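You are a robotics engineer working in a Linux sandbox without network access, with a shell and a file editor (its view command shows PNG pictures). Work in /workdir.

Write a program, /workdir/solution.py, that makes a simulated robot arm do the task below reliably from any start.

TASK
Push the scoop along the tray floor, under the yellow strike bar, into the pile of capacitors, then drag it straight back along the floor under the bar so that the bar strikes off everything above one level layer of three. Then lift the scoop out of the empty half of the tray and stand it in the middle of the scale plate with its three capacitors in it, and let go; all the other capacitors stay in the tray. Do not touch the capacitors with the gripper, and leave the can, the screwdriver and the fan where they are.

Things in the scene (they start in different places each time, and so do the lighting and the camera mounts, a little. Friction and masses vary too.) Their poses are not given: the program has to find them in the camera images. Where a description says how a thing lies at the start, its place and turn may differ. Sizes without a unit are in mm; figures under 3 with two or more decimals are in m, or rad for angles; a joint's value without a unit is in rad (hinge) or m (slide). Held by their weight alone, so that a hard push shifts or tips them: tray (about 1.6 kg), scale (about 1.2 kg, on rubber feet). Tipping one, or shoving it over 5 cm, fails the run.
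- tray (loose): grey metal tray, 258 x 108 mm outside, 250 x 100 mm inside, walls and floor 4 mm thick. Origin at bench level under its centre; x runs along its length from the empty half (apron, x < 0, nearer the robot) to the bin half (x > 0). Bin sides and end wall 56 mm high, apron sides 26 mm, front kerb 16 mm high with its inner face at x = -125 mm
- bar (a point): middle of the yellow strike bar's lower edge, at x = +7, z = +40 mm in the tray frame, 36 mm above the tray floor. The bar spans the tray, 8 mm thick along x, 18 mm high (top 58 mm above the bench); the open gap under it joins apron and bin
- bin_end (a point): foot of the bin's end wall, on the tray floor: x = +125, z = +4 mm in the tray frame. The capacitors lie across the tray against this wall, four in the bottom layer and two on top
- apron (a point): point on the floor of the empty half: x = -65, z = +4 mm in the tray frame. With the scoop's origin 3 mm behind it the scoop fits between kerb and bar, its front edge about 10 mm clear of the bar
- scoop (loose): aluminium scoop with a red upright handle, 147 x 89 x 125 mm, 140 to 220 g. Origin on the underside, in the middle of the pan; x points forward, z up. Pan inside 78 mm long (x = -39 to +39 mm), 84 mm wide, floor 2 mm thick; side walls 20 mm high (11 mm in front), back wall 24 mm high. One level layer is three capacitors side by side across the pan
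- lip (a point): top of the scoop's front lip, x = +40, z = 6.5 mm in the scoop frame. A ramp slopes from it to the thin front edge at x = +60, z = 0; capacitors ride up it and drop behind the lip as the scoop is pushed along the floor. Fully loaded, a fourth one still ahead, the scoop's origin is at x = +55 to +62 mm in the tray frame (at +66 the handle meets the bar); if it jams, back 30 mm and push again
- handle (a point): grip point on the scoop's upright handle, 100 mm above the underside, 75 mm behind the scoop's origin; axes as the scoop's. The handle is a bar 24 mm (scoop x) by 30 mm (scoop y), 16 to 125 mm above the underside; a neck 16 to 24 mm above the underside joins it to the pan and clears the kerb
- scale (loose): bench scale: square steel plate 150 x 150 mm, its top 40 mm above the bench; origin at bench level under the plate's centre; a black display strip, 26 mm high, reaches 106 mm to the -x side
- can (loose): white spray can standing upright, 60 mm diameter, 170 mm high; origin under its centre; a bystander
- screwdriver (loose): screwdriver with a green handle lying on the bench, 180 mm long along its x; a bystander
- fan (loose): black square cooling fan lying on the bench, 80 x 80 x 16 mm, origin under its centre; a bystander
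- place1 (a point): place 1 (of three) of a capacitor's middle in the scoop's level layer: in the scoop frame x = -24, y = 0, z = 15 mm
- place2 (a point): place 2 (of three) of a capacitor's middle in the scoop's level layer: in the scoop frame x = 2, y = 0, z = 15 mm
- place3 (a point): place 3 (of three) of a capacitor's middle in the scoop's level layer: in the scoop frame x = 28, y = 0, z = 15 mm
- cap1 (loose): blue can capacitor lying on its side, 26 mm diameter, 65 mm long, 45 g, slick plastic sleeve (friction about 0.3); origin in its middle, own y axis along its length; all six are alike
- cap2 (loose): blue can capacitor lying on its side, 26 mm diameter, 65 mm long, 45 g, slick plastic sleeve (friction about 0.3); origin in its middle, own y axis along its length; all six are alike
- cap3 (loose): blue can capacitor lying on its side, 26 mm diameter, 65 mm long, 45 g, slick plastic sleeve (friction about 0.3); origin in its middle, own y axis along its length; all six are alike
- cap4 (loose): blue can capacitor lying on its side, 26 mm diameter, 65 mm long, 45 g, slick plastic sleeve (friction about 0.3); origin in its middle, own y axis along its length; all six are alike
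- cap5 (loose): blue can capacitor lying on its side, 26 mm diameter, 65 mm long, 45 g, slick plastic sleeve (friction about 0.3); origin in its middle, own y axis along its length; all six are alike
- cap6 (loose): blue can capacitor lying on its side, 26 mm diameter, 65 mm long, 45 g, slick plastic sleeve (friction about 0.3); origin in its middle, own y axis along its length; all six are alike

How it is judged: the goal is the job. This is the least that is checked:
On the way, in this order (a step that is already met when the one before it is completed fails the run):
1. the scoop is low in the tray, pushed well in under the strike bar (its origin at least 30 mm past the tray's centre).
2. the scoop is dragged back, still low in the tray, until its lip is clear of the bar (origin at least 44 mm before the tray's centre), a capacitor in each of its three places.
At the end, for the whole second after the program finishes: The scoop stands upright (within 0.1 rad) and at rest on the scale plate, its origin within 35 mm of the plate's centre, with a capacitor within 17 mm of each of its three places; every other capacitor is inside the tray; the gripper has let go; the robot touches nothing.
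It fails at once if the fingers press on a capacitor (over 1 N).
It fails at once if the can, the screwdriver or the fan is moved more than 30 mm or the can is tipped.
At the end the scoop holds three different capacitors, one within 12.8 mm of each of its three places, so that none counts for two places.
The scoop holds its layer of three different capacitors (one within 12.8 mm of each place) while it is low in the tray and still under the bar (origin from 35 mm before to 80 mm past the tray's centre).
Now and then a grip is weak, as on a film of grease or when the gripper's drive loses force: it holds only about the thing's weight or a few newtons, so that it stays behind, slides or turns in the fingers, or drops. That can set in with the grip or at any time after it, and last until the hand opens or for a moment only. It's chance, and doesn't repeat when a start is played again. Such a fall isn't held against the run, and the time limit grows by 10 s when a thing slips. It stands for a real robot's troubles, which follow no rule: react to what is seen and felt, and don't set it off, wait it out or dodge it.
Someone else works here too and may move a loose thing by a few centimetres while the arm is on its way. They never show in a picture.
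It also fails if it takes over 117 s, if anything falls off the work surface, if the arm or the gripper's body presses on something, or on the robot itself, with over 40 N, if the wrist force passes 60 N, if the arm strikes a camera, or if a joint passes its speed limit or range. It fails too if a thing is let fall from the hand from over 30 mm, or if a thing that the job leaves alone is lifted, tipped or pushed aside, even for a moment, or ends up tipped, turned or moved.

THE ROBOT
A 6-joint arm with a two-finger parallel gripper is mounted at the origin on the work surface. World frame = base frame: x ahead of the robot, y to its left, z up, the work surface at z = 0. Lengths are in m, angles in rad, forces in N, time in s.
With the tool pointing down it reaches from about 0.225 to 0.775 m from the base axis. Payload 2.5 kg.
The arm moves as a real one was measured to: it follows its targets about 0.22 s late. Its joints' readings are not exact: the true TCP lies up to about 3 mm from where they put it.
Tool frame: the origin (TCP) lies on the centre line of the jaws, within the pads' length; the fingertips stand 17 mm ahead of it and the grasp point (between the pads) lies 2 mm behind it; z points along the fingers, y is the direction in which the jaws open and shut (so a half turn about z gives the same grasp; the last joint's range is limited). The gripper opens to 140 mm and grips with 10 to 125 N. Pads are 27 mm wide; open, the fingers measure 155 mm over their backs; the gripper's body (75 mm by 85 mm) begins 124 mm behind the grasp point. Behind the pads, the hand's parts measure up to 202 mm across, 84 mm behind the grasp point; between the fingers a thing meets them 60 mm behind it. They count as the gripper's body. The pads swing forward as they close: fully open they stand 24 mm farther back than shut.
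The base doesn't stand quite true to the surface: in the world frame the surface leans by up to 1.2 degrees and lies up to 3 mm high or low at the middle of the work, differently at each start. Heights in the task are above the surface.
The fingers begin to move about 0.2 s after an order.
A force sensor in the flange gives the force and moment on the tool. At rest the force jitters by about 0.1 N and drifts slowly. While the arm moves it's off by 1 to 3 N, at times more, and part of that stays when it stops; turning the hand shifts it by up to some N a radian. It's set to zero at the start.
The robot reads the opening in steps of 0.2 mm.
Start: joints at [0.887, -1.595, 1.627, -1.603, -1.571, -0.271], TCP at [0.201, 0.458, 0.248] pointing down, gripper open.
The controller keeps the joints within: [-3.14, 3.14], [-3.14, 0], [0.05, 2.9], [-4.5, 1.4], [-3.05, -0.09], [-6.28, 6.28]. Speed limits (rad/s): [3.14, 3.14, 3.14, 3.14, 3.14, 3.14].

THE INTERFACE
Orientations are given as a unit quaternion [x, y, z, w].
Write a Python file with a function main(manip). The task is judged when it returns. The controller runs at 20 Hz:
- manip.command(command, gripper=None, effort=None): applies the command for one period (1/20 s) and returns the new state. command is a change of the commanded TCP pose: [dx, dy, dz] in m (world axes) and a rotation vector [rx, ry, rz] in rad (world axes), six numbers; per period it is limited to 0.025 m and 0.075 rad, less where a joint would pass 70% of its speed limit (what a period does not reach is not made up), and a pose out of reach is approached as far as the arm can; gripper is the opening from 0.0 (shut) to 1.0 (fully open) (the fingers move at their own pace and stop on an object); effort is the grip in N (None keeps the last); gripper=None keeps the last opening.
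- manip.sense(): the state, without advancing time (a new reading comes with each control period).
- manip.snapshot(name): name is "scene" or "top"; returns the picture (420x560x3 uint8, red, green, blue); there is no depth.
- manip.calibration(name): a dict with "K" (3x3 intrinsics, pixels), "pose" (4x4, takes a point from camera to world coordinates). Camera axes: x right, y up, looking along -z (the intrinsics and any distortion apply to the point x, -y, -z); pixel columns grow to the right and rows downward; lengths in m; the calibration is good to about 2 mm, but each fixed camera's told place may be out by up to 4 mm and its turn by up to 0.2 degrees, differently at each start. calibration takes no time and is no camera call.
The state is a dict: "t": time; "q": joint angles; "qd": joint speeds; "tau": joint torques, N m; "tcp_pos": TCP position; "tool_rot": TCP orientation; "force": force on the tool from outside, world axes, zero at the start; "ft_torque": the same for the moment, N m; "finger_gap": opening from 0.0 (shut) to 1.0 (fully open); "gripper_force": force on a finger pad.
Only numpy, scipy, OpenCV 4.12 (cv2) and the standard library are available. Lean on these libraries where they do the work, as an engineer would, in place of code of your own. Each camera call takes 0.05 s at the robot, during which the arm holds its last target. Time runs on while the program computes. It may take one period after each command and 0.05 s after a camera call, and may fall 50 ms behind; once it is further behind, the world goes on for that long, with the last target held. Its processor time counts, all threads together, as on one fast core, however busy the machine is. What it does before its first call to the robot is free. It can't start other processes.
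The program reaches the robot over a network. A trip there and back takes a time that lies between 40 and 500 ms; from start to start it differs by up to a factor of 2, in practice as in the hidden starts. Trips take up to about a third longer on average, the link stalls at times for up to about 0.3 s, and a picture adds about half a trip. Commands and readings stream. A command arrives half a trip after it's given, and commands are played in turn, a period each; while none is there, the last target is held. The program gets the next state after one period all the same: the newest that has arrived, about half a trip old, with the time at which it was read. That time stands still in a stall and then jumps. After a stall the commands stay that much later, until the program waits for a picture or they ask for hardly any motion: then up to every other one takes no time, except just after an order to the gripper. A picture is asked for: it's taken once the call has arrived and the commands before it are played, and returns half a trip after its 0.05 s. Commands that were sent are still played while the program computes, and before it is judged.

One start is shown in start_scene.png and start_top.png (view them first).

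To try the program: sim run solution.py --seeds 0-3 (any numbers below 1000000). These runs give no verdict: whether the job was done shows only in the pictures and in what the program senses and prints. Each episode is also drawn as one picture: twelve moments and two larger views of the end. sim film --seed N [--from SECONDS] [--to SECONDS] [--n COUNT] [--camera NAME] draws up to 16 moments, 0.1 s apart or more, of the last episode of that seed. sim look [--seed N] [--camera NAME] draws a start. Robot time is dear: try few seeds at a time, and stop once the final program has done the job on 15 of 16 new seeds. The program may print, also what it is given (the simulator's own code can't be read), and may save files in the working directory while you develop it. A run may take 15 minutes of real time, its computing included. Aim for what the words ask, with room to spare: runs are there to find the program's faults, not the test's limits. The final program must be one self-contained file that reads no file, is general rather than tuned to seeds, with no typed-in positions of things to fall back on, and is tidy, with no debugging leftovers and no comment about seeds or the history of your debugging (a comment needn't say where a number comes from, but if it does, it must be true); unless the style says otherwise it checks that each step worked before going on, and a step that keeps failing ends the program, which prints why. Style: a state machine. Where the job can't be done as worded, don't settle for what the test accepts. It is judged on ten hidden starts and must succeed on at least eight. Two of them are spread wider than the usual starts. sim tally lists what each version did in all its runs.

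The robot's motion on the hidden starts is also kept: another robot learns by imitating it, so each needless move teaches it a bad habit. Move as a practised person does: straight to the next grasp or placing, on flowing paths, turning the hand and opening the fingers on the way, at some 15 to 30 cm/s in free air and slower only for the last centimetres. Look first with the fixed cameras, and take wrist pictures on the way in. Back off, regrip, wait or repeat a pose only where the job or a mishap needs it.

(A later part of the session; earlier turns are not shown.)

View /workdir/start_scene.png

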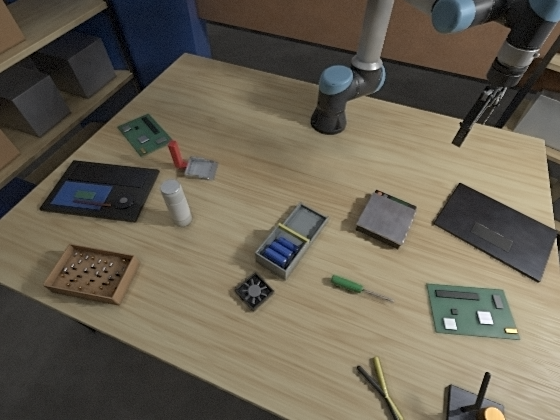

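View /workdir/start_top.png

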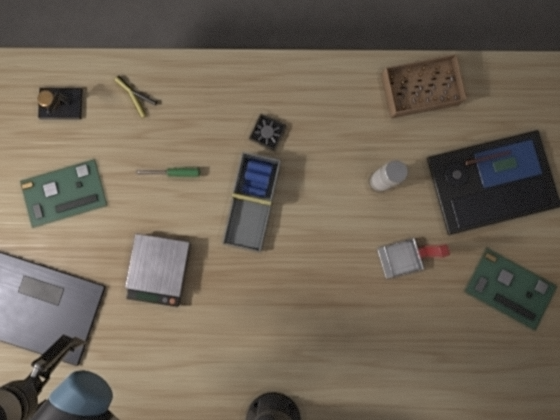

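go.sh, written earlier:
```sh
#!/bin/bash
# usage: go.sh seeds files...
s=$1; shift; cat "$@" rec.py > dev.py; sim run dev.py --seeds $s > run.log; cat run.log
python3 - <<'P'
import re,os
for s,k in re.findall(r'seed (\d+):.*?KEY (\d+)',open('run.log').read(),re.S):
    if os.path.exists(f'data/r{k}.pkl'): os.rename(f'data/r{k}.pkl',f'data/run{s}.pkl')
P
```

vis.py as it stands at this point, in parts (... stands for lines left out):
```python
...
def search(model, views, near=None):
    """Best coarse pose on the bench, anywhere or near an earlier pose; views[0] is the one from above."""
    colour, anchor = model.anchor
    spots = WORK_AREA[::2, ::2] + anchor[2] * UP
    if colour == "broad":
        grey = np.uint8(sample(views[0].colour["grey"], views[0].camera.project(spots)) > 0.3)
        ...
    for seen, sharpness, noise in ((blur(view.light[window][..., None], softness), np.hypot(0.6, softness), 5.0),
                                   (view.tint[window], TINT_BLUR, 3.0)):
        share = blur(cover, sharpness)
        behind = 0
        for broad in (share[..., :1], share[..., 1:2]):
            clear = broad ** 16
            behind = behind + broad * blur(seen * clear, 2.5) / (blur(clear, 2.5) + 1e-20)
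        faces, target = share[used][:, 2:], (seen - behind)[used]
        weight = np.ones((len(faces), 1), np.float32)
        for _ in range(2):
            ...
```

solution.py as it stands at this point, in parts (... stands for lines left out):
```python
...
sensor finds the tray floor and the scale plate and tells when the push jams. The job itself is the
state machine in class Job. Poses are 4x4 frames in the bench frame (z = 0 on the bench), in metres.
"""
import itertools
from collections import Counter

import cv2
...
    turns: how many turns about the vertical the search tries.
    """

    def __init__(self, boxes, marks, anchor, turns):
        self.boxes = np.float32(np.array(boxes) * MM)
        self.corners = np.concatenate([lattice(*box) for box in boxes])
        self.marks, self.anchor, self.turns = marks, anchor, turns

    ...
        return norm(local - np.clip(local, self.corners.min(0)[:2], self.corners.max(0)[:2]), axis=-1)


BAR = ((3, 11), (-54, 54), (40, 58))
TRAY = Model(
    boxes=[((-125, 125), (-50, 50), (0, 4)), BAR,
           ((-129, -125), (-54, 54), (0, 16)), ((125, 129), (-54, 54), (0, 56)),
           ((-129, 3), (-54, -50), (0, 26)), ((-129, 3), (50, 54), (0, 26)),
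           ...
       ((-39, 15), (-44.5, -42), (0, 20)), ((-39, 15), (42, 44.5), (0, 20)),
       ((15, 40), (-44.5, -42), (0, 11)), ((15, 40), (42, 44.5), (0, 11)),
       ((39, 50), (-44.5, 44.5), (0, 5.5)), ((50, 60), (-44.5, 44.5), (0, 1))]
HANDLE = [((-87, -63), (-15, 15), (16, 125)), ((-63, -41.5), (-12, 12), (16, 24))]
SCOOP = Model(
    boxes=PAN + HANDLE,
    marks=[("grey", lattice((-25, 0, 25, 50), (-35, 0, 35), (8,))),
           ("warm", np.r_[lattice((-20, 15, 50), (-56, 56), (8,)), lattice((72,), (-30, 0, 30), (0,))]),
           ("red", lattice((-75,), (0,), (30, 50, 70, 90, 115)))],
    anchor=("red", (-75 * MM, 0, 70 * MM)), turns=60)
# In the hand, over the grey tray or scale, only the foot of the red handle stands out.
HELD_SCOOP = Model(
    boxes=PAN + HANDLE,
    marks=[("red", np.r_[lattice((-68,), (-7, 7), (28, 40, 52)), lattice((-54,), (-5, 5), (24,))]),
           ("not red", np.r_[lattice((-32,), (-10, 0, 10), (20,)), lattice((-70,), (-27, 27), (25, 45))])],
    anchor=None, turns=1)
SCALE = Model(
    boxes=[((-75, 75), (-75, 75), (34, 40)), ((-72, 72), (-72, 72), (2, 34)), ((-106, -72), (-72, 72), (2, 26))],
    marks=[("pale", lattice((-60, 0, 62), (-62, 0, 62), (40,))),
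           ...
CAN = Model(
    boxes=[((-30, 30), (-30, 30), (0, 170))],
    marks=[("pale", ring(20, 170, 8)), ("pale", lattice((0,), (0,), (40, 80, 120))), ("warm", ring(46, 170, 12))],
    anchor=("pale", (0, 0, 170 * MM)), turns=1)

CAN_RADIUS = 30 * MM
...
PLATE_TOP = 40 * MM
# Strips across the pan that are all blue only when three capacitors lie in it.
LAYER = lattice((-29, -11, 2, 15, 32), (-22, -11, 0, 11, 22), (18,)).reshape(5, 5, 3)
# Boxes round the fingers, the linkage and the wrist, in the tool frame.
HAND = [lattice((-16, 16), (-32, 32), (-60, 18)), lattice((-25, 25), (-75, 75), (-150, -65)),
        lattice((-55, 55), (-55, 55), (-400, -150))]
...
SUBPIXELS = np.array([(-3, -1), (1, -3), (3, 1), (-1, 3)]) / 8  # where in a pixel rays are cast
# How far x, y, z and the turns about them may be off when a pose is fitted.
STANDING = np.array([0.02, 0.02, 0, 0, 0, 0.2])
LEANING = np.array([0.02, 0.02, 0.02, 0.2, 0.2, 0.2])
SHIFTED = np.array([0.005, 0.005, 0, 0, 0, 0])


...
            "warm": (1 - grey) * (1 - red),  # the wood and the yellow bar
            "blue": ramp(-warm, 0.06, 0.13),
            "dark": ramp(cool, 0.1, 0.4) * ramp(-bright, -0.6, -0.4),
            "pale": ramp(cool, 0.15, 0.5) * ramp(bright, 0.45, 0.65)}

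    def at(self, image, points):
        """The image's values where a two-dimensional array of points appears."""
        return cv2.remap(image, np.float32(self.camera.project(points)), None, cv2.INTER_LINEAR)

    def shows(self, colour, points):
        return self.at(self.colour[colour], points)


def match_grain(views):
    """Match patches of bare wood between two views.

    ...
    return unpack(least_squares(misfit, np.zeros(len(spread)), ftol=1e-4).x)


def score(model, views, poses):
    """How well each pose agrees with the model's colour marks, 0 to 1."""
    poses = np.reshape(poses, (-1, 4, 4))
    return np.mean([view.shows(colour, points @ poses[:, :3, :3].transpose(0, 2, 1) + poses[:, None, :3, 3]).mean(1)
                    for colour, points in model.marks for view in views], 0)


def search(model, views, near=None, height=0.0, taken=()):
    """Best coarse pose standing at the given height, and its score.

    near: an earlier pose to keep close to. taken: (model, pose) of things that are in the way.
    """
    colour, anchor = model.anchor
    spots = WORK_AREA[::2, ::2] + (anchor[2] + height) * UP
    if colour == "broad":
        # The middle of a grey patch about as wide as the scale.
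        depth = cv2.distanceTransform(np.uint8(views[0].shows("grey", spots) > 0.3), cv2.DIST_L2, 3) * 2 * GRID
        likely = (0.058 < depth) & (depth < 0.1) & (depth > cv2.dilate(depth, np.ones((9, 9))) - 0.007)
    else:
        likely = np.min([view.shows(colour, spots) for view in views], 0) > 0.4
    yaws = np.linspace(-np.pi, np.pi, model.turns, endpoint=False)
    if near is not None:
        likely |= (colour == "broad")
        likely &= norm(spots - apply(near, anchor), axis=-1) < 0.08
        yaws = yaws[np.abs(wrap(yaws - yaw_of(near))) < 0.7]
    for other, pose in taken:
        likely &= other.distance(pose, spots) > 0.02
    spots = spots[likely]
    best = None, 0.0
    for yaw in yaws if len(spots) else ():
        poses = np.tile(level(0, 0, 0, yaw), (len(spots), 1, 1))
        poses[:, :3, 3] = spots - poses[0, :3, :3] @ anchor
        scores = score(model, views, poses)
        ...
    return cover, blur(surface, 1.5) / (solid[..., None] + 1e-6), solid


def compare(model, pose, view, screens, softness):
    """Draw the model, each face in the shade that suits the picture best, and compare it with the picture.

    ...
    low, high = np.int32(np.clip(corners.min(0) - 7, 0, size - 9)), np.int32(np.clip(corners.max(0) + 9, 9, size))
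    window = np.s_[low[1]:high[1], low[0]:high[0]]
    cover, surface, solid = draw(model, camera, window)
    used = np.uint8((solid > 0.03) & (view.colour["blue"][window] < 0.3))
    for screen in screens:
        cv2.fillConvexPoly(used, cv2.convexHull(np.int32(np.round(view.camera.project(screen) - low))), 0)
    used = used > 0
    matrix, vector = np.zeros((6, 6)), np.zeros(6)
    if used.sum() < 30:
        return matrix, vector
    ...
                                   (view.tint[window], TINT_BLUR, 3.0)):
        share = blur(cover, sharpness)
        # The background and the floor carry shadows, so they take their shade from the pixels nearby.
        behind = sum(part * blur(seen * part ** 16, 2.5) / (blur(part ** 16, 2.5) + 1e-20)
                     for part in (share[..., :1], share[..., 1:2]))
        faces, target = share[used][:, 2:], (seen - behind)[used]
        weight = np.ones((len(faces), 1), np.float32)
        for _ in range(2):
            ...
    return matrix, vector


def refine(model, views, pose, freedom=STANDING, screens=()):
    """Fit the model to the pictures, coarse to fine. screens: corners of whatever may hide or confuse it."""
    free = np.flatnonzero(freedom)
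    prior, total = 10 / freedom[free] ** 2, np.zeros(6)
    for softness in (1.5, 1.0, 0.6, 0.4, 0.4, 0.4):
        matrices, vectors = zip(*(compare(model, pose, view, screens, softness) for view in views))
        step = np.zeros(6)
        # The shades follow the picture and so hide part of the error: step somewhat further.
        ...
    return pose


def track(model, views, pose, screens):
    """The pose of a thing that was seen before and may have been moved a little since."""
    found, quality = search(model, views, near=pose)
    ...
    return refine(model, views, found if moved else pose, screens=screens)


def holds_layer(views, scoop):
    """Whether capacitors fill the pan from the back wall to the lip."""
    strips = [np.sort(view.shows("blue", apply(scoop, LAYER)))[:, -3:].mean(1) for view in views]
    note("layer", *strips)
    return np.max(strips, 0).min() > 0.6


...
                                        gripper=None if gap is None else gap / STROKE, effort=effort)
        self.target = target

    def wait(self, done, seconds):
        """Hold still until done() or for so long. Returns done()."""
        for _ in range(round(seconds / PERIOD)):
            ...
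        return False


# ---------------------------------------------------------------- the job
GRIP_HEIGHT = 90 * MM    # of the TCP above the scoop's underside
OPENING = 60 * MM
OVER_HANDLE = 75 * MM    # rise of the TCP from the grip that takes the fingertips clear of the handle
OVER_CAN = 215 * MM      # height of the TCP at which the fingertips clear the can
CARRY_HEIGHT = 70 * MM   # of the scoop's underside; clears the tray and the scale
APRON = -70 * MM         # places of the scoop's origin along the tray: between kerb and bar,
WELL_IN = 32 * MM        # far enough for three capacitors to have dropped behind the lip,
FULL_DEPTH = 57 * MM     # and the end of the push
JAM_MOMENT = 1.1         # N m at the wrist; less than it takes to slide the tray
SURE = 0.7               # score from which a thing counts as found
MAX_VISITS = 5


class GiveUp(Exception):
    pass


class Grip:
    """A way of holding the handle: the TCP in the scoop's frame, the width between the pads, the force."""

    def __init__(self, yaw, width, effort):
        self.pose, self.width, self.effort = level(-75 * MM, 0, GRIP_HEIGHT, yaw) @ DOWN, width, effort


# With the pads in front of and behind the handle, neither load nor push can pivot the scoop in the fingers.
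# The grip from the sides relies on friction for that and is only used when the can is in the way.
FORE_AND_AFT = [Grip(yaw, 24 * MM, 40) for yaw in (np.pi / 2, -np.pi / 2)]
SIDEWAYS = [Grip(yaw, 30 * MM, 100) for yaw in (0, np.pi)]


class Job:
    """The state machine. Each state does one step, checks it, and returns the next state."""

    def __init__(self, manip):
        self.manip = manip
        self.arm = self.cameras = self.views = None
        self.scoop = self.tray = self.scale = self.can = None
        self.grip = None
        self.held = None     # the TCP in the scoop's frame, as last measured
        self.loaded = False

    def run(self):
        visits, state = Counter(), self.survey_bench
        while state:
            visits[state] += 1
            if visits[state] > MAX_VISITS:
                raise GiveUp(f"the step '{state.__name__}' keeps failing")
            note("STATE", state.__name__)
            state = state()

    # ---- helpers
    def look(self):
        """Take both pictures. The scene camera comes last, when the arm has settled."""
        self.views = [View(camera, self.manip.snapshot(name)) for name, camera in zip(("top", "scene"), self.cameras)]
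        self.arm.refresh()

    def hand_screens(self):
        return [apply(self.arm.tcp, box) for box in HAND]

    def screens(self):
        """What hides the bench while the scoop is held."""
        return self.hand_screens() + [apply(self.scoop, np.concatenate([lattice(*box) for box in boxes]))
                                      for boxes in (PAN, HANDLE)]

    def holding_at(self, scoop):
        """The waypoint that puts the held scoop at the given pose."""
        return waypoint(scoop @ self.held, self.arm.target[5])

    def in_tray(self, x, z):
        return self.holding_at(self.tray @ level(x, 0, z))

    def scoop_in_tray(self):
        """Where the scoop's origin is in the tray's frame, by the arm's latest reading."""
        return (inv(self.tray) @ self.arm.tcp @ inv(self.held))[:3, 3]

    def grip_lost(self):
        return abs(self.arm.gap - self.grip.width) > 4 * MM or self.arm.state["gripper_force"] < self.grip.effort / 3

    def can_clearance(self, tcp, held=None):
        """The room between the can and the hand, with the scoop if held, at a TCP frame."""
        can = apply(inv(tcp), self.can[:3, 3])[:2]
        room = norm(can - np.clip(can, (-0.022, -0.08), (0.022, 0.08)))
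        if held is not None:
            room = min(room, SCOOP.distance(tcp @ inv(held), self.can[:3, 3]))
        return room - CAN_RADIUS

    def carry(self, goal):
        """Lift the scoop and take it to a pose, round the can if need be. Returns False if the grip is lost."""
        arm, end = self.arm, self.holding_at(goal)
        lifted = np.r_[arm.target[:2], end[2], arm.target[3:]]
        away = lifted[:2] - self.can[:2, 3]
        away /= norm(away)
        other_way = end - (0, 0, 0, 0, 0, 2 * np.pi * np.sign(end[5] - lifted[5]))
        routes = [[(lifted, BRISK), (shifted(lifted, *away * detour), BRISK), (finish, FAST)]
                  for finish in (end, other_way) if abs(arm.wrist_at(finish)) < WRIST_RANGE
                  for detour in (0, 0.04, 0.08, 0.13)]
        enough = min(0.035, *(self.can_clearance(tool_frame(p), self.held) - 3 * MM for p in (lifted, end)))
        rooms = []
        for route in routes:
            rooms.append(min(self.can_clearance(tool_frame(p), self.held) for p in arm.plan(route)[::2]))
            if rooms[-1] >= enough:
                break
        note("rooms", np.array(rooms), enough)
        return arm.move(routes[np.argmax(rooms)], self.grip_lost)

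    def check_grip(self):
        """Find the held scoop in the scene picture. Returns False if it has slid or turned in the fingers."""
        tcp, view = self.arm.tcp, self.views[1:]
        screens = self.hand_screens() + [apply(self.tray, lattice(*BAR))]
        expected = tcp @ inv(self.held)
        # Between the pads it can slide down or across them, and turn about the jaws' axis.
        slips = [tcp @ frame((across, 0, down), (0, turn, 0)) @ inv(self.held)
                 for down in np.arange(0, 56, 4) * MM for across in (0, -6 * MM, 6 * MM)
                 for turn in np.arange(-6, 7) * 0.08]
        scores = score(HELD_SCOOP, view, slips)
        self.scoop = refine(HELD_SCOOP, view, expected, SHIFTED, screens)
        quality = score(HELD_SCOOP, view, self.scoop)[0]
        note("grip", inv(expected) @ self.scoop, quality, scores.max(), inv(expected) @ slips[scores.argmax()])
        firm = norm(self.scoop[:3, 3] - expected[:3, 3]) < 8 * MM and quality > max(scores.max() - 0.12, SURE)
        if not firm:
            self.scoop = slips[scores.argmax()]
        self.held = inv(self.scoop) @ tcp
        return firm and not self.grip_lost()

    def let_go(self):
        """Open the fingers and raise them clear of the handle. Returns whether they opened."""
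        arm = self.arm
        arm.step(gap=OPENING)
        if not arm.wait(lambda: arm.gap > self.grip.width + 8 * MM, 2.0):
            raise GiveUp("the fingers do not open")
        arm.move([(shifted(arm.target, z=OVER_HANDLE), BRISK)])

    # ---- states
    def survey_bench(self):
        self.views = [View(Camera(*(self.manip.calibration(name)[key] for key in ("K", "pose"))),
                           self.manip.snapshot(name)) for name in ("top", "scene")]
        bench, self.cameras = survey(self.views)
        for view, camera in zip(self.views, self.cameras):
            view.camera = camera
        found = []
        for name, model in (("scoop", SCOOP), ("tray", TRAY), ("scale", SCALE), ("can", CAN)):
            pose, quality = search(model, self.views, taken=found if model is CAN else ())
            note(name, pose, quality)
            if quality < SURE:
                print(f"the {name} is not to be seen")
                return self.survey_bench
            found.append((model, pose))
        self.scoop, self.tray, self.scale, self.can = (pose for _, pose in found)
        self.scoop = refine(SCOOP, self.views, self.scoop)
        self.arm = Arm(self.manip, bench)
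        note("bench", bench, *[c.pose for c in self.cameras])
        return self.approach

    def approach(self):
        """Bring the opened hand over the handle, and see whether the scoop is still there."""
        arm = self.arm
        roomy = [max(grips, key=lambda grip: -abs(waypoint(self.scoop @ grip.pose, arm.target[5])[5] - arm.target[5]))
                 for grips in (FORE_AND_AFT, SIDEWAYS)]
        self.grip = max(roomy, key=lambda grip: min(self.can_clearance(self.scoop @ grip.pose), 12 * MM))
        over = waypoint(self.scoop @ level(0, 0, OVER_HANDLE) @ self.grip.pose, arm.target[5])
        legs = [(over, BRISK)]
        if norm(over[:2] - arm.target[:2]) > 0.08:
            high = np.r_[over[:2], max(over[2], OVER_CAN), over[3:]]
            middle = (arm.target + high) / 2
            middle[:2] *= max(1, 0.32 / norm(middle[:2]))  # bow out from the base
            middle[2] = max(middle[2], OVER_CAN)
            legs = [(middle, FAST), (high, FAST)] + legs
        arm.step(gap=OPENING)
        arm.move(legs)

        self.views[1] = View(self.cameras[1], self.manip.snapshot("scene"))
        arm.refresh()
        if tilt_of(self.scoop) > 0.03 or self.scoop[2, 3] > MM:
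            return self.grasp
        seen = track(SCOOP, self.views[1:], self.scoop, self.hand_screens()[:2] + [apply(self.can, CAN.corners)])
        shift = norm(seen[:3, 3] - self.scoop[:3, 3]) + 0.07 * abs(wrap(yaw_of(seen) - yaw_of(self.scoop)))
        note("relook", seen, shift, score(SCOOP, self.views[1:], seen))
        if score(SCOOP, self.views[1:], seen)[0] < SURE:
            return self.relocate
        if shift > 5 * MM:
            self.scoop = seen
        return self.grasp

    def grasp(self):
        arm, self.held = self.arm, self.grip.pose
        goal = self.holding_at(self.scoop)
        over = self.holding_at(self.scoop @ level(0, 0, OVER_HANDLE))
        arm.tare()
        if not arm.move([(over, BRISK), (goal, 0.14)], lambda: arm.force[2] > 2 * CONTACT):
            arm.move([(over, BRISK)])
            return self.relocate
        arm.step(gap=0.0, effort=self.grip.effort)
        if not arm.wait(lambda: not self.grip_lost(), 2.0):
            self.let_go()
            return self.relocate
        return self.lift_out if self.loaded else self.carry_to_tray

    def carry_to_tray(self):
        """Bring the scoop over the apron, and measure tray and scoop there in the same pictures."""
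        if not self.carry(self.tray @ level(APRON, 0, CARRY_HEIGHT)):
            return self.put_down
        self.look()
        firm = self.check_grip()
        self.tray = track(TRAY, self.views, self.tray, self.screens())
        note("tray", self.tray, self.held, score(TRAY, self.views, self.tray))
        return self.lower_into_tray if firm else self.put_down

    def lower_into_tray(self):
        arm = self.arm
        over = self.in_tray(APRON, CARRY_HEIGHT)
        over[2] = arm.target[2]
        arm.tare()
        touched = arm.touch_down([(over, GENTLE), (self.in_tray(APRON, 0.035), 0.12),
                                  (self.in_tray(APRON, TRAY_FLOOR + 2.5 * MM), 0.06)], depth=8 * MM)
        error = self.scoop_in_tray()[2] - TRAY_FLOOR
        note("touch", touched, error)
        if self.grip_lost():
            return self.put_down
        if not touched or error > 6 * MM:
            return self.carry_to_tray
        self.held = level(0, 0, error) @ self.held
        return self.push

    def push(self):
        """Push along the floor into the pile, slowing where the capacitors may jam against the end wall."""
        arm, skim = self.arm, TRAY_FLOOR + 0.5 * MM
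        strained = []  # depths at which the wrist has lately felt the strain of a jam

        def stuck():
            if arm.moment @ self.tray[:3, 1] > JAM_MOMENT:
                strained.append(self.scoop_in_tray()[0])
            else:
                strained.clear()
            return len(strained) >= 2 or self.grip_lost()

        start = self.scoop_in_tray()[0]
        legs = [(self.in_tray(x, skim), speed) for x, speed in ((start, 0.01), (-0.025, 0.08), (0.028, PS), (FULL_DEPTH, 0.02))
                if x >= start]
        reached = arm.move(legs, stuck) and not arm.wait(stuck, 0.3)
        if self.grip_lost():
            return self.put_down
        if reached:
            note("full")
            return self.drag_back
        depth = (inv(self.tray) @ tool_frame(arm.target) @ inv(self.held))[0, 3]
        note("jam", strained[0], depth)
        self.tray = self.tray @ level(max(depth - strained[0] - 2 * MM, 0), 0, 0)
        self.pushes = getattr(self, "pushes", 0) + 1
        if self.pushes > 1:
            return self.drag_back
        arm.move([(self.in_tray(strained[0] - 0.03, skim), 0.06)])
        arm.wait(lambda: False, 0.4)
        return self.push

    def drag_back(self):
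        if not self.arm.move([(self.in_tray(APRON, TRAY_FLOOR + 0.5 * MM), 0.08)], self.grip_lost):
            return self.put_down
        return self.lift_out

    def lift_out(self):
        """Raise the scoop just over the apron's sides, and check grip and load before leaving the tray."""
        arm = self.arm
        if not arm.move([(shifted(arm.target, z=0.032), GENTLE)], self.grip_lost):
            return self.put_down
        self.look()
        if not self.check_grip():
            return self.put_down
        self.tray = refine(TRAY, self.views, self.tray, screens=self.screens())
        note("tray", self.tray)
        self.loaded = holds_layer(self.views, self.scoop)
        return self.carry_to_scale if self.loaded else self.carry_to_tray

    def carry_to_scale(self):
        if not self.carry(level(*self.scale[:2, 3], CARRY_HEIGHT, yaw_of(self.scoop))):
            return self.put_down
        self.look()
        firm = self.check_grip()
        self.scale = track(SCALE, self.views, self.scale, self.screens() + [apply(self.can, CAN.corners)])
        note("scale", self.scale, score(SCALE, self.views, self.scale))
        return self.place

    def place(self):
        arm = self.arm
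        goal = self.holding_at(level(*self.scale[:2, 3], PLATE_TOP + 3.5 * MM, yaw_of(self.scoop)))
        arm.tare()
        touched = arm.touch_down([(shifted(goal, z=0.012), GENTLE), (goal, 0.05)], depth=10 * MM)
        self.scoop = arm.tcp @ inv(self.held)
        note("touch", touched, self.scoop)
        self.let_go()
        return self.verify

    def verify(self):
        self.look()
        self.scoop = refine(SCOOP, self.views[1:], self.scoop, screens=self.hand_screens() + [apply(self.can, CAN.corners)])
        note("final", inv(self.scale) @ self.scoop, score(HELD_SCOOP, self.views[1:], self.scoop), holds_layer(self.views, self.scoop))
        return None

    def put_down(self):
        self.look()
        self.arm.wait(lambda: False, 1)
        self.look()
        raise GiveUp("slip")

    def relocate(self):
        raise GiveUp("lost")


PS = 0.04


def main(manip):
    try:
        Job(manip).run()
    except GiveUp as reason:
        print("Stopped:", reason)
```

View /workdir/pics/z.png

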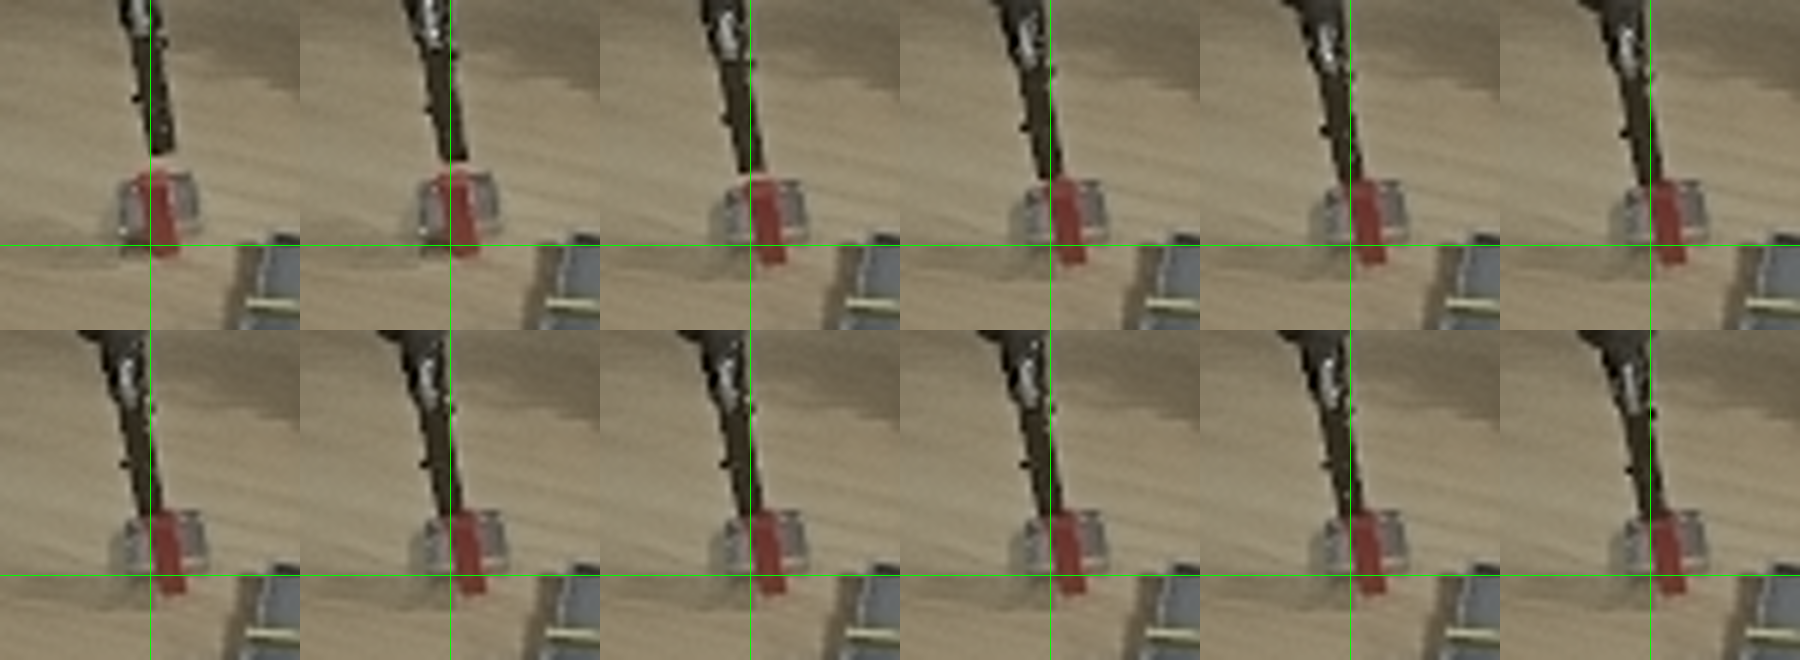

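```bash
cd /workdir; python3 - <<'E'
s=open('solution.py').read()
def rep(a,b,n=1):
    global s
    assert s.count(a)>=1,a
    s=s.replace(a,b)
rep("import itertools\n","import copy\nimport itertools\n")
# models
a=s.index("# In the hand, over the grey");b=s.index("SCALE = Model(")
s=s[:a]+'''# Over the grey tray or scale only the red handle stands out, and in the hand only its foot.
HANDLE = Model(
    boxes=STALK,
    marks=[("red", np.r_[lattice((-68,), (-7, 7), (28, 40, 52)), lattice((-54,), (-5, 5), (24,))]),
           ("not red", np.r_[lattice((-32,), (-10, 0, 10), (20,)), lattice((-70,), (-27, 27), (25, 45))])])
'''+s[b:]
rep("HANDLE = [((-87","STALK = [((-87");rep("boxes=PAN + HANDLE","boxes=PAN + STALK")
rep("def __init__(self, boxes, marks, anchor, turns):","def __init__(self, boxes, marks, anchor=None, turns=1):")
rep("        self.corners = np.concatenate([lattice(*box) for box in boxes])","        self.corners = corners_of(boxes)")
rep("def ring(",'''def corners_of(boxes):
    return np.concatenate([lattice(*box) for box in boxes])


def ring(''')
rep("(0, 0, 170 * MM)), turns=1)","(0, 0, 170 * MM)))")
rep("BAR = ((3, 11), (-54, 54), (40, 58))\n","");rep("(0, 4)), BAR,","(0, 4)), ((3, 11), (-54, 54), (40, 58)),")
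rep("# Boxes round the fingers","NEAR_BAR = lattice((-2, 16), (-58, 58), (34, 62))\n# Boxes round the fingers")
rep("SHIFTED = np.array([0.005, 0.005, 0, 0, 0, 0])","SHIFTED = np.array([0.005, 0.005, 0, 0, 0, 0])")
rep("LEANING = np.array([0.02, 0.02, 0.02, 0.2, 0.2, 0.2])","LEANING = np.array([0.02, 0.02, 0.02, 0.2, 0.2, 0.1])")
# view masks
rep('''* ramp(bright, 0.45, 0.65)}
''','''* ramp(bright, 0.45, 0.65)}
        self.clear = np.ones_like(self.light)

    def without(self, screens):
        """This view with things that hide or confuse blanked out; screens: the corners of each."""
        view = copy.copy(self)
        view.clear = self.clear.copy()
        for corners in screens:
            cv2.fillConvexPoly(view.clear, cv2.convexHull(np.int32(np.round(self.camera.project(corners)))), 0)
        return view
''')
a=s.index("def score(");b=s.index("def search(")
s=s[:a]+'''def score(model, views, poses):
    """How well each pose agrees with those of the model's colour marks that can be seen, 0 to 1."""
    poses = np.reshape(poses, (-1, 4, 4))
    total = 0.0
    for colour, points in model.marks:
        points = points @ poses[:, :3, :3].transpose(0, 2, 1) + poses[:, None, :3, 3]
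        agree, seen = 0.05, 0.1
        for view in views:
            pixels = np.float32(view.camera.project(points))
            clear, shown = (cv2.remap(m, pixels, None, cv2.INTER_LINEAR) for m in (view.clear, view.colour[colour]))
            agree, seen = agree + (clear * shown).sum(1), seen + clear.sum(1)
        total += agree / seen
    return total / len(model.marks)


'''+s[b:]
rep("def search(model, views, near=None, height=0.0, taken=()):","def search(model, views, near=None, taken=()):")
rep("Best coarse pose standing at the given height, and its score.","Best coarse pose on the bench, and its score.")
rep("(anchor[2] + height) * UP","anchor[2] * UP")
a=s.index('    if colour == "broad":');b=s.index("    for other, pose in taken")
s=s[:a]+'''    yaws = np.linspace(-np.pi, np.pi, model.turns, endpoint=False)
    if near is not None:
        likely = norm(spots - apply(near, anchor), axis=-1) < 0.06
        yaws = yaw_of(near) + np.arange(-3, 4) * 0.1
    elif colour == "broad":
        # The middle of a grey patch about as wide as the scale.
        depth = cv2.distanceTransform(np.uint8(views[0].shows("grey", spots) > 0.3), cv2.DIST_L2, 3) * 2 * GRID
        likely = (0.058 < depth) & (depth < 0.1) & (depth > cv2.dilate(depth, np.ones((9, 9))) - 0.007)
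    else:
        likely = np.min([view.shows(colour, spots) for view in views], 0) > 0.4
'''+s[b:]
rep("def compare(model, pose, view, screens, softness):","def compare(model, pose, view, softness):")
a=s.index("    used = np.uint8((solid");b=s.index("    matrix, vector = np.zeros")
s=s[:a]+'''    clear = (view.clear[window] * (view.colour["blue"][window] < 0.3))[..., None]
    used = (solid > 0.03) & (clear[..., 0] > 0)
'''+s[b:]
rep('''        behind = sum(part * blur(seen * part ** 16, 2.5) / (blur(part ** 16, 2.5) + 1e-20)
                     for part in (share[..., :1], share[..., 1:2]))
''','''        behind = 0
        for part in (share[..., :1], share[..., 1:2]):
            pure = clear * part ** 16
            behind += part * blur(seen * pure, 2.5) / (blur(pure, 2.5) + 1e-20)
''')
rep("freedom=STANDING, screens=()):","freedom=STANDING):");rep(" screens: corners of whatever may hide or confuse it.","");rep("view, screens, softness) for","view, softness) for")
a=s.index("def track(");b=s.index("def holds_layer")
s=s[:a]+'''def track(model, views, pose):
    """The pose of a thing that was seen before and may have been moved a little since."""
    found, quality = search(model, views, near=pose)
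    return refine(model, views, found if quality > score(model, views, pose)[0] + 0.03 else pose)


def find_by_handle(views, near):
    """The pose of the scoop, upright or leaning, from its red handle; the turn comes from the pose near. Or None."""
    steps = np.arange(-160, 161, 5)
    space = np.stack(np.meshgrid(steps, steps, np.arange(0, 200, 5)), -1).reshape(len(steps), -1, 3) * MM
    space[..., :2] += apply(near, HANDLE.corners[:8]).mean(0)[:2]
    red = space[np.min([view.shows("red", space) for view in views], 0) > 0.6]
    if len(red) < 100:
        return None
    middle = red.mean(0)
    axis = np.linalg.svd(red - middle, full_matrices=False)[2][0]
    lean = Rotation.align_vectors([axis * np.sign(axis[2])], [UP])[0].as_rotvec()
    pose = frame(middle, lean) @ level(0, 0, 0, yaw_of(near)) @ frame(-HANDLE.corners[:8].mean(0))
    return refine(HANDLE, views, refine(HANDLE, views, pose, LEANING), LEANING)


'''+s[b:]
rep('''    strips = [np.sort(view.shows("blue", apply(scoop, LAYER)))[:, -3:].mean(1) for view in views]
    note("layer", *strips)
    return np.max(strips, 0).min() > 0.6''','''    strips = [np.sort(view.shows("blue", apply(scoop, LAYER)))[:, -3:].mean(1) for view in views]
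    note("layer", *strips)
    return np.max(strips, 0).min() > 0.6''')
s=s[:s.index("# ---------------------------------------------------------------- the job")]+'''# ---------------------------------------------------------------- the job
GRIP_HEIGHT = 90 * MM    # of the TCP above the scoop's underside
OPENING = 60 * MM
OVER_HANDLE = 65 * MM    # rise of the TCP from the grip that takes the fingertips clear of the handle
OVER_CAN = 215 * MM      # height of the TCP at which the fingertips clear the can
CARRY_HEIGHT = 70 * MM   # of the scoop's underside; clears the tray and the scale
SKIM = TRAY_FLOOR + 0.5 * MM
# Places of the scoop's origin along the tray.
APRON = -70 * MM         # midway between kerb and bar
ROW_OF_FIVE = 35 * MM    # three capacitors in the pan and two ahead reach from its back wall to the end wall
FULL_DEPTH = 57 * MM     # the same with one ahead
JAM_MOMENT = 1.1         # N m at the wrist; less than it takes to slide the tray
MAX_SHOVE = 30 * MM      # of the tray, all pushes together
SURE = 0.7               # score from which a thing counts as found
MAX_VISITS = 5


class GiveUp(Exception):
    pass


class Grip:
    """A way of holding the handle: the TCP in the scoop's frame, the width between the pads, the force."""

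    def __init__(self, yaw, width, effort):
        self.pose, self.width, self.effort = level(-75 * MM, 0, GRIP_HEIGHT, yaw) @ DOWN, width, effort


# With the pads in front of and behind the handle, neither load nor push can pivot the scoop in the fingers.
# The grip from the sides relies on friction for that and is only used when the can is in the way.
FORE_AND_AFT = [Grip(yaw, 24 * MM, 40) for yaw in (np.pi / 2, -np.pi / 2)]
SIDEWAYS = [Grip(yaw, 30 * MM, 100) for yaw in (0, np.pi)]


class Job:
    """The state machine. Each state does one step, checks it, and returns the next state."""

    def __init__(self, manip):
        self.manip = manip
        self.arm = self.cameras = self.views = self.first_view = None
        self.scoop = self.tray = self.scale = self.can = None
        self.grip = None
        self.held = None      # the TCP in the scoop's frame, as last measured
        self.firm = True      # the scoop has not slid or turned in the fingers
        self.scooped = False  # the scoop has been pushed home and has not been seen short since
        self.shoved = 0.0     # how far the pushes have moved the tray

    def run(self):
        visits, state = Counter(), self.survey_bench
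        while state:
            visits[state] += 1
            if visits[state] > MAX_VISITS:
                raise GiveUp(f"the step '{state.__name__}' keeps failing")
            note("STATE", state.__name__)
            state = state()

    # ---- seeing
    def look(self):
        """Take both pictures. The scene camera comes last, when the arm has settled."""
        self.views = [View(camera, self.manip.snapshot(name)) for name, camera in zip(("top", "scene"), self.cameras)]
        self.arm.refresh()

    def views_past(self, *screens):
        """The latest views without the hand, the can and any further screens."""
        screens += (apply(self.can, CAN.corners), *(apply(self.arm.tcp, box) for box in HAND))
        return [view.without(screens) for view in self.views]

    def views_past_scoop(self):
        return self.views_past(apply(self.scoop, corners_of(PAN)), apply(self.scoop, HANDLE.corners))

    def measure_grip(self):
        """Find the held scoop in the scene picture, and judge whether it has slid or turned in the fingers."""
        tcp, scene = self.arm.tcp, self.views[1:]
        # Between the pads it can slide down or across them, and turn about the jaws' axis.
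        slips = [tcp @ frame((across, 0, down), (0, turn, 0)) @ inv(self.held)
                 for down in np.arange(0, 56, 4) * MM for across in (0, -5 * MM, 5 * MM)
                 for turn in np.arange(-6, 7) * 0.08]
        scores = score(HANDLE, scene, slips)
        clear = self.views_past(apply(self.tray, NEAR_BAR))[1:]
        expected = tcp @ inv(self.held)
        self.scoop = refine(SCOOP, clear, expected, SHIFTED)
        shift = (self.scoop - expected)[:3, 3]
        quality = score(HANDLE, scene, self.scoop)[0]
        note("grip", inv(expected) @ self.scoop, quality, scores.max(), inv(expected) @ slips[scores.argmax()])
        steady = norm(shift) < 9 * MM and quality > max(scores.max() - 0.12, SURE)
        if steady:
            # Along the jaws' axis the pads place it better than the camera does.
            self.scoop[:3, 3] -= tcp[:3, 1] * (tcp[:3, 1] @ shift)
        else:
            self.scoop = slips[scores.argmax()]
        self.held = inv(self.scoop) @ tcp
        self.firm = self.firm and steady and not self.weak()

    def check_nothing_spilt(self):
        """Give up if blue has turned up anywhere but in the tray and the scoop."""
        spots = WORK_AREA[::2, ::2] + 20 * MM * UP
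        before = cv2.dilate(self.first_view.shows("blue", spots), np.ones((5, 5)))
        spilt = (self.views[0].shows("blue", spots) - before > 0.8) & (self.views[1].shows("blue", spots) > 0.8)
        spilt &= (TRAY.distance(self.tray, spots) > 0.01) & (SCOOP.distance(self.scoop, spots) > 0.02)
        note("spilt", spilt.sum())
        if spilt.sum() > 8:
            raise GiveUp("a capacitor lies outside the tray, where the scoop cannot get it")

    # ---- holding and moving
    def dropped(self):
        return abs(self.arm.gap - self.grip.width) > 5 * MM

    def weak(self):
        return self.dropped() or self.arm.state["gripper_force"] < self.grip.effort / 3

    def holding_at(self, scoop):
        """The waypoint that puts the held scoop at the given pose."""
        return waypoint(scoop @ self.held, self.arm.target[5])

    def in_tray(self, x, z):
        return self.holding_at(self.tray @ level(x, 0, z))

    def scoop_in_tray(self):
        """Where the held scoop's origin is in the tray's frame, by the arm's latest reading."""
        return (inv(self.tray) @ self.arm.tcp @ inv(self.held))[:3, 3]

    def stands_in_tray(self):
        x, y, z = (inv(self.tray) @ self.scoop)[:3, 3]
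        return -0.09 < x < 0.07 and abs(y) < 0.01 and abs(z - TRAY_FLOOR) < 7 * MM and tilt_of(self.scoop) < 0.1

    def stands_on_scale(self):
        offset = self.scoop[:3, 3] - self.scale[:3, 3]
        return norm(offset[:2]) < 0.02 and abs(offset[2] - PLATE_TOP) < 8 * MM and tilt_of(self.scoop) < 0.1

    def can_clearance(self, tcp, held=None):
        """The room between the can and the hand, with the scoop if held, at a TCP frame."""
        can = apply(inv(tcp), self.can[:3, 3])[:2]
        room = norm(can - np.clip(can, (-0.022, -0.08), (0.022, 0.08)))
        if held is not None:
            room = min(room, SCOOP.distance(tcp @ inv(held), self.can[:3, 3]))
        return room - CAN_RADIUS

    def carry(self, goal):
        """Lift the scoop and take it to a pose, round the can if need be. Returns False if it is dropped."""
        arm, end = self.arm, self.holding_at(goal)
        lifted = np.r_[arm.target[:2], end[2], arm.target[3:]]
        away = lifted[:2] - self.can[:2, 3]
        away /= norm(away)
        other_way = end - (0, 0, 0, 0, 0, 2 * np.pi * np.sign(end[5] - lifted[5]))
        routes = [[(lifted, BRISK), (shifted(lifted, *away * detour), BRISK), (finish, FAST)]
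                  for finish in (end, other_way) if abs(arm.wrist_at(finish)) < WRIST_RANGE
                  for detour in (0, 0.04, 0.08, 0.13)]
        enough = min(0.035, *(self.can_clearance(tool_frame(p), self.held) - 3 * MM for p in (lifted, end)))
        rooms = []
        for route in routes:
            rooms.append(min(self.can_clearance(tool_frame(p), self.held) for p in arm.plan(route)[::2]))
            if rooms[-1] >= enough:
                break
        note("rooms", np.array(rooms), enough)

        def lost():
            self.scoop = arm.tcp @ inv(self.held)
            return self.dropped()

        if arm.move(routes[np.argmax(rooms)], lost):
            self.look()
        return not lost()

    def open_fingers(self):
        arm = self.arm
        arm.step(gap=OPENING)
        if not arm.wait(lambda: arm.gap > self.grip.width + 8 * MM, 2.0):
            raise GiveUp("the fingers do not open")

    # ---- states
    def survey_bench(self):
        """Find the bench plane and the things on it."""
        self.views = [View(Camera(*(self.manip.calibration(name)[key] for key in ("K", "pose"))),
                           self.manip.snapshot(name)) for name in ("top", "scene")]
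        bench, self.cameras = survey(self.views)
        for view, camera in zip(self.views, self.cameras):
            view.camera = camera
        found = []
        for name, model in (("scoop", SCOOP), ("tray", TRAY), ("scale", SCALE), ("can", CAN)):
            pose, quality = search(model, self.views, taken=found if model is CAN else ())
            note(name, pose, quality)
            if quality < SURE:
                print(f"The {name} is not to be seen.")
                return self.survey_bench
            found.append((model, pose))
        scoop, tray, self.scale, self.can = (pose for _, pose in found)
        self.scoop, self.tray = refine(SCOOP, self.views, scoop), refine(TRAY, self.views, tray)
        self.first_view, self.arm = self.views[0], Arm(self.manip, bench)
        note("bench", bench, *[c.pose for c in self.cameras])
        note("start", self.scoop, self.tray)
        return self.approach

    def approach(self):
        """Bring the hand over the handle, turning it and setting the fingers on the way."""
        arm = self.arm

        def turning(grip):
            at_scoop = waypoint(self.scoop @ grip.pose, arm.target[5])
            at_tray = waypoint(self.tray @ grip.pose, at_scoop[5])
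            return abs(at_scoop[5] - arm.target[5]) + 10 * (abs(arm.wrist_at(at_tray)) > WRIST_RANGE)

        self.grip = max((min(grips, key=turning) for grips in (FORE_AND_AFT, SIDEWAYS)),
                        key=lambda grip: min(self.can_clearance(self.scoop @ grip.pose), 12 * MM))
        self.held = self.grip.pose
        over = self.holding_at(self.scoop @ level(0, 0, OVER_HANDLE))
        high = np.r_[over[:2], max(over[2], OVER_CAN), over[3:]]
        middle = (arm.target + high) / 2
        middle[:2] *= max(1, 0.32 / norm(middle[:2]))  # bow out from the base
        arm.step(gap=OPENING)
        arm.move([(middle, FAST), (high, FAST), (over, BRISK)])
        return self.check_scoop if norm(self.scoop[2] - (0, 0, 1, 0)) < MM else self.descend

    def check_scoop(self):
        """A last look before the grasp, since the scoop on the bench may have been moved."""
        self.arm.hold(0.2)
        self.views[1] = View(self.cameras[1], self.manip.snapshot("scene"))
        self.arm.refresh()
        scene = self.views_past()[1:]
        seen = track(SCOOP, scene, self.scoop)
        shift = norm(apply(seen, SCOOP.corners) - apply(self.scoop, SCOOP.corners), axis=1).mean()
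        note("relook", seen, shift, score(SCOOP, scene, seen))
        if score(SCOOP, scene, seen)[0] < SURE:
            return self.relocate
        if shift > 5 * MM:
            self.scoop = seen
        return self.descend

    def descend(self):
        arm = self.arm
        over = self.holding_at(self.scoop @ level(0, 0, OVER_HANDLE))
        arm.tare()
        if arm.move([(over, BRISK), (self.holding_at(self.scoop), 0.13)], lambda: arm.force[2] > 2 * CONTACT):
            return self.grasp
        return self.relocate

    def grasp(self):
        self.arm.step(gap=0.0, effort=self.grip.effort)
        if not self.arm.wait(lambda: not self.weak(), 1.6):
            return self.relocate if self.dropped() else self.regrip
        self.firm = True
        if self.stands_in_tray():
            return self.drag_back if self.scooped else self.push
        return self.carry_to_scale if self.scooped else self.carry_to_tray

    def carry_to_tray(self):
        """Bring the scoop over the apron, and measure tray and scoop there in the same pictures."""
        if not self.carry(self.tray @ level(APRON, 0, CARRY_HEIGHT)):
            return self.relocate
        self.measure_grip()
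        views = self.views_past_scoop()
        self.tray = track(TRAY, views, self.tray)
        note("tray", self.tray, self.held, score(TRAY, views, self.tray))
        return self.lower_into_tray if score(TRAY, views, self.tray)[0] > SURE else self.carry_to_tray

    def lower_into_tray(self):
        arm = self.arm
        margin = 2.5 * MM if self.firm else 6 * MM
        over = self.in_tray(APRON, CARRY_HEIGHT)
        over[2] = arm.target[2]
        legs = [(over, GENTLE), (self.in_tray(APRON, 0.035), 0.12), (self.in_tray(APRON, TRAY_FLOOR + margin), 0.06)]
        arm.tare()
        touched = arm.touch_down([(p, speed) for p, speed in legs if p[2] <= over[2]], depth=2 * margin + 3 * MM)
        error = self.scoop_in_tray()[2] - TRAY_FLOOR
        note("touch", touched, error)
        if self.dropped():
            return self.relocate
        if error > margin + 4 * MM:  # caught on a wall
            return self.carry_to_tray
        self.held = level(0, 0, error * touched) @ self.held
        self.scoop = self.tray @ level(APRON, 0, TRAY_FLOOR)
        if not (touched and self.firm) or self.weak():
            return self.regrip
        return self.push

    def push(self):
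        """Push along the floor into the pile until the capacitors are pressed against the end wall."""
        arm = self.arm
        strained = []  # depths at which the wrist has lately felt the strain of a jam

        def stuck():
            if arm.moment @ self.tray[:3, 1] > JAM_MOMENT:
                strained.append(self.scoop_in_tray()[0])
            else:
                strained.clear()
            return len(strained) >= 2 or self.weak()

        # The readings come late, so pause where the pile usually packs rather than shove the tray along.
        start = self.scoop_in_tray()[0]
        for stage in ([(start, 0.01), (-0.025, 0.09), (ROW_OF_FIVE - 8 * MM, PS), (ROW_OF_FIVE + 6 * MM, 0.035)],
                      [(FULL_DEPTH, 0.02)]):
            legs = [(self.in_tray(x, SKIM), speed) for x, speed in stage if x >= start]
            if legs and not arm.move(legs, stuck) or arm.wait(lambda: stuck() or arm.arrived(), 1.5) and stuck():
                break
        depth = (inv(self.tray) @ tool_frame(arm.target) @ inv(self.held))[0, 3]
        note("jam", strained, depth)
        if self.weak():
            return self.put_down
        if len(strained) >= 2:
            shove = max(depth - strained[0] - MM, 0)
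            self.tray, self.shoved, depth = self.tray @ level(shove, 0, 0), self.shoved + shove, strained[0]
        if depth > ROW_OF_FIVE - 5 * MM:
            self.scooped = True
            return self.drag_back
        if self.shoved > MAX_SHOVE:
            raise GiveUp("the scoop keeps jamming, and another push would move the tray too far")
        arm.move([(self.in_tray(max(depth - 0.03, APRON), SKIM), 0.06)])
        arm.wait(arm.arrived, 1.0)
        return self.push

    def drag_back(self):
        """Drag straight back along the floor, under the bar, to the middle of the apron."""
        if not self.arm.move([(self.in_tray(APRON, SKIM), 0.08)], self.weak):
            return self.put_down
        return self.lift_out

    def lift_out(self):
        """Raise the scoop just over the apron's sides, and check grip and load before leaving the tray."""
        self.arm.move([(self.in_tray(APRON, 0.036), GENTLE)])
        self.look()
        self.measure_grip()
        if not self.firm:
            return self.put_down
        self.scooped = holds_layer(self.views, self.scoop)
        if not self.scooped:
            self.tray = refine(TRAY, self.views_past_scoop(), self.tray)
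            return self.lower_into_tray
        self.scale = track(SCALE, self.views_past_scoop(), self.scale)
        note("scale", self.scale)
        return self.carry_to_scale

    def carry_to_scale(self):
        """Bring the scoop over the plate, and see that the scale is still there."""
        if not self.carry(level(*self.scale[:2, 3], CARRY_HEIGHT, yaw_of(self.scoop))):
            return self.relocate
        self.measure_grip()
        views = self.views_past_scoop()
        seen = track(SCALE, views, self.scale)
        note("scale", seen, score(SCALE, views, self.scale), score(SCALE, views, seen))
        if score(SCALE, views, seen)[0] > score(SCALE, views, self.scale)[0] + 0.05:
            self.scale = seen
        return self.place

    def place(self):
        """Stand the scoop on the plate, let go, and raise the hand clear."""
        arm = self.arm
        margin = 3 * MM if self.firm else 6 * MM
        goal = self.holding_at(level(*self.scale[:2, 3], PLATE_TOP + margin, yaw_of(self.scoop)))
        arm.tare()
        touched = arm.touch_down([(shifted(goal, z=0.012), GENTLE), (goal, 0.05)], depth=2 * margin + 4 * MM)
        self.scoop = arm.tcp @ inv(self.held)
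        self.scoop[2, 3] = max(self.scoop[2, 3], PLATE_TOP)
        note("touch", touched, self.scoop)
        self.open_fingers()
        arm.move([(waypoint(self.scoop @ level(0, 0, OVER_HANDLE + 0.015) @ self.grip.pose, arm.target[5]), BRISK)])
        return self.verify

    def verify(self):
        self.look()
        scene = self.views_past()[1:]
        self.scoop = refine(HANDLE, scene, self.scoop, SHIFTED)
        note("final", inv(self.scale) @ self.scoop, score(HANDLE, scene, self.scoop))
        if score(HANDLE, scene, self.scoop)[0] > SURE and self.stands_on_scale() and holds_layer(self.views, self.scoop):
            self.check_nothing_spilt()
            print("The scoop stands on the scale with three capacitors.")
            return None
        return self.relocate

    # ---- states for mishaps
    def put_down(self):
        """The grip gave way in or just over the tray: stand the scoop on the tray's floor."""
        arm = self.arm
        print("The grip has given way.")
        arm.wait(arm.arrived, 1.0)
        x, y, z = self.scoop_in_tray()
        if self.dropped():
            self.scoop = self.tray @ level(x, 0, TRAY_FLOOR)
            return self.relocate
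        self.scoop = self.tray @ level(x, np.clip(y, -4 * MM, 4 * MM), TRAY_FLOOR)
        if z > TRAY_FLOOR + 8 * MM:
            arm.tare()
            arm.touch_down([(shifted(self.holding_at(self.scoop), z=5 * MM), 0.05)], depth=8 * MM)
        return self.regrip

    def regrip(self):
        """Open, and take hold afresh of the handle that stands between the fingers."""
        self.open_fingers()
        self.held = self.grip.pose
        self.arm.move([(self.holding_at(self.scoop), GENTLE)])
        self.arm.tare()
        return self.grasp

    def relocate(self):
        """The scoop is not where it should be: swing the hand out of the cameras' way and find it again."""
        arm = self.arm
        print("Looking for the scoop.")
        self.open_fingers()
        high = np.r_[arm.target[:2], 0.24, 0, 0, arm.target[5]]
        bearing = np.arctan2(self.scoop[1, 3], self.scoop[0, 3]) - 0.6
        arm.move([(high, BRISK), (np.r_[0.38 * np.cos(bearing), 0.38 * np.sin(bearing), high[2:]], FAST)])
        self.look()
        scoop = find_by_handle(self.views, self.scoop)
        note("found", scoop)
        if scoop is None:
            return self.relocate
        if tilt_of(scoop) > 0.9:
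            raise GiveUp("the scoop has fallen over")
        self.scoop = scoop
        views = self.views_past_scoop()
        self.tray, self.scale = track(TRAY, views, self.tray), track(SCALE, views, self.scale)
        foot = apply(scoop, (-75 * MM, 0, 0))
        if tilt_of(scoop) < 0.08:
            for height, under in ((PLATE_TOP, SCALE.distance(self.scale, scoop[:3, 3]) == 0),
                                  (TRAY_FLOOR, TRAY.distance(self.tray, scoop[:3, 3]) == 0), (0.0, True)):
                if under and abs(foot[2] - height) < 6 * MM:
                    yaw = yaw_of(self.tray if height == TRAY_FLOOR else scoop)
                    upright = level(*apply(scoop, (-75 * MM, 0, 0.07))[:2], height, yaw) @ level(75 * MM, 0, 0)
                    self.scoop = refine(HANDLE, self.views, upright, SHIFTED) if height else track(SCOOP, views=self.views, pose=upright)
                    break
        note("found", self.scoop, self.tray, self.scale)
        self.check_nothing_spilt()
        if not self.stands_in_tray():
            self.scooped = self.scooped and holds_layer(self.views, self.scoop)
        if self.scooped and self.stands_on_scale():
            print("The scoop stands on the scale with three capacitors.")
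            return None
        return self.approach


PS = 0.07


def main(manip):
    try:
        Job(manip).run()
    except GiveUp as reason:
        print("Stopped:", reason)
'''
rep('''    def wait(self, done, seconds):''','''    def arrived(self):
        return norm(self.tcp[:3, 3] - self.target[:3]) < 1.5 * MM

    def hold(self, seconds):
        for _ in range(round(seconds / PERIOD)):
            self.step()

    def wait(self, done, seconds):''')
open('solution.py','w').write(s)
E
cat > fuse.py <<'E'

def _fuse(self):
    arm=self.arm; arm.hold(.3); arm.tare(); F=[]
    for i in range(70):
        arm.step(shifted(arm.target,z=-.0001)); F.append(arm.force[2])
        if F[-1]>48: break
    note('fuse',np.round(F[::4],0),F[-1]); arm.step(shifted(arm.target,z=.004)); return None
Job.carry_to_tray=_fuse
E
./go.sh 3-5 solution.py fuse.py| grep -v -e STATE -e KEY -e bench -e drawn
```

```text
seed 3: ran (10.1 s, 0.34 s of it while the program computed)
  peaks (forces smoothed over 0.04 s; joint_speed as a share of its limit): {'wrist_N': 59.74, 'joint_speed': 0.44}; upsets: ['scoop was moved 25 mm at 2.3 s']
  printed:
    0.73 scoop [477.8 202.3 0.0 | 0.0 0.0 -132.0] 0.9547
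    0.79 tray [533.0 -12.0 0.0 | 0.0 0.0 0.0] 0.968
    0.79 scale [573.0 -198.0 0.0 | 0.0 0.0 0.0] 0.9817
    0.79 can [678.0 294.0 0.0 | 0.0 0.0 -180.0] 0.9118
    0.94 start [477.1 199.2 0.0 | 0.0 0.0 -134.5] [531.7 -9.9 0.0 | 0.0 0.0 2.8]
    3.77 relook [466.1 219.1 0.0 | 0.0 0.0 -133.3] 0.0227 [0.9296]
    8.53 fuse [-0. -0.  2.  6. 12. 16. 21. 25. 28. 32. 35. 37. 42. 45.] 48.2895
seed 4: stopped at 7.88 s: the force at the wrist passed 60 N (7.88 s, 0.35 s of it while the program computed)
  peaks (forces smoothed over 0.04 s; joint_speed as a share of its limit): {'wrist_N': 60.27, 'joint_speed': 0.18}
  printed:
    0.71 scoop [551.0 208.5 0.0 | 0.0 0.0 -30.0] 0.9812
    0.77 tray [583.9 46.0 0.0 | 0.0 0.0 -15.0] 0.9719
    0.77 scale [494.5 -164.1 0.0 | 0.0 0.0 15.0] 0.9567
    0.77 can [684.0 -276.0 0.0 | 0.0 0.0 -180.0] 0.9525
    0.93 start [557.1 205.1 0.0 | 0.0 0.0 -26.2] [583.3 51.8 0.0 | 0.0 0.0 -14.2]
    3.66 relook [559.0 205.3 0.0 | 0.0 0.0 -25.3] 0.0021 [0.9632]
seed 5: stopped at 9.60 s: the force at the wrist passed 60 N (9.6 s, 0.35 s of it while the program computed)
  peaks (forces smoothed over 0.04 s; joint_speed as a share of its limit): {'wrist_N': 60.3, 'joint_speed': 0.36}
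  printed:
    0.94 scoop [469.4 -170.4 0.0 | 0.0 0.0 12.0] 0.9967
    1.00 tray [504.3 8.8 0.0 | 0.0 0.0 -10.0] 0.9886
    1.00 scale [464.9 304.0 0.0 | 0.0 0.0 -7.5] 0.9823
    1.00 can [726.0 -306.0 0.0 | 0.0 0.0 -180.0] 0.9095
    1.16 start [474.7 -168.7 0.0 | 0.0 0.0 11.2] [504.2 11.7 0.0 | 0.0 0.0 -7.4]
    5.17 relook [472.5 -170.4 0.0 | 0.0 0.0 10.7] 0.0027 [0.9927]
    9.38 fuse [ 0.  0.  1.  6. 11. 17. 22. 27. 33. 38. 42. 48.] 48.4253
3 run
```

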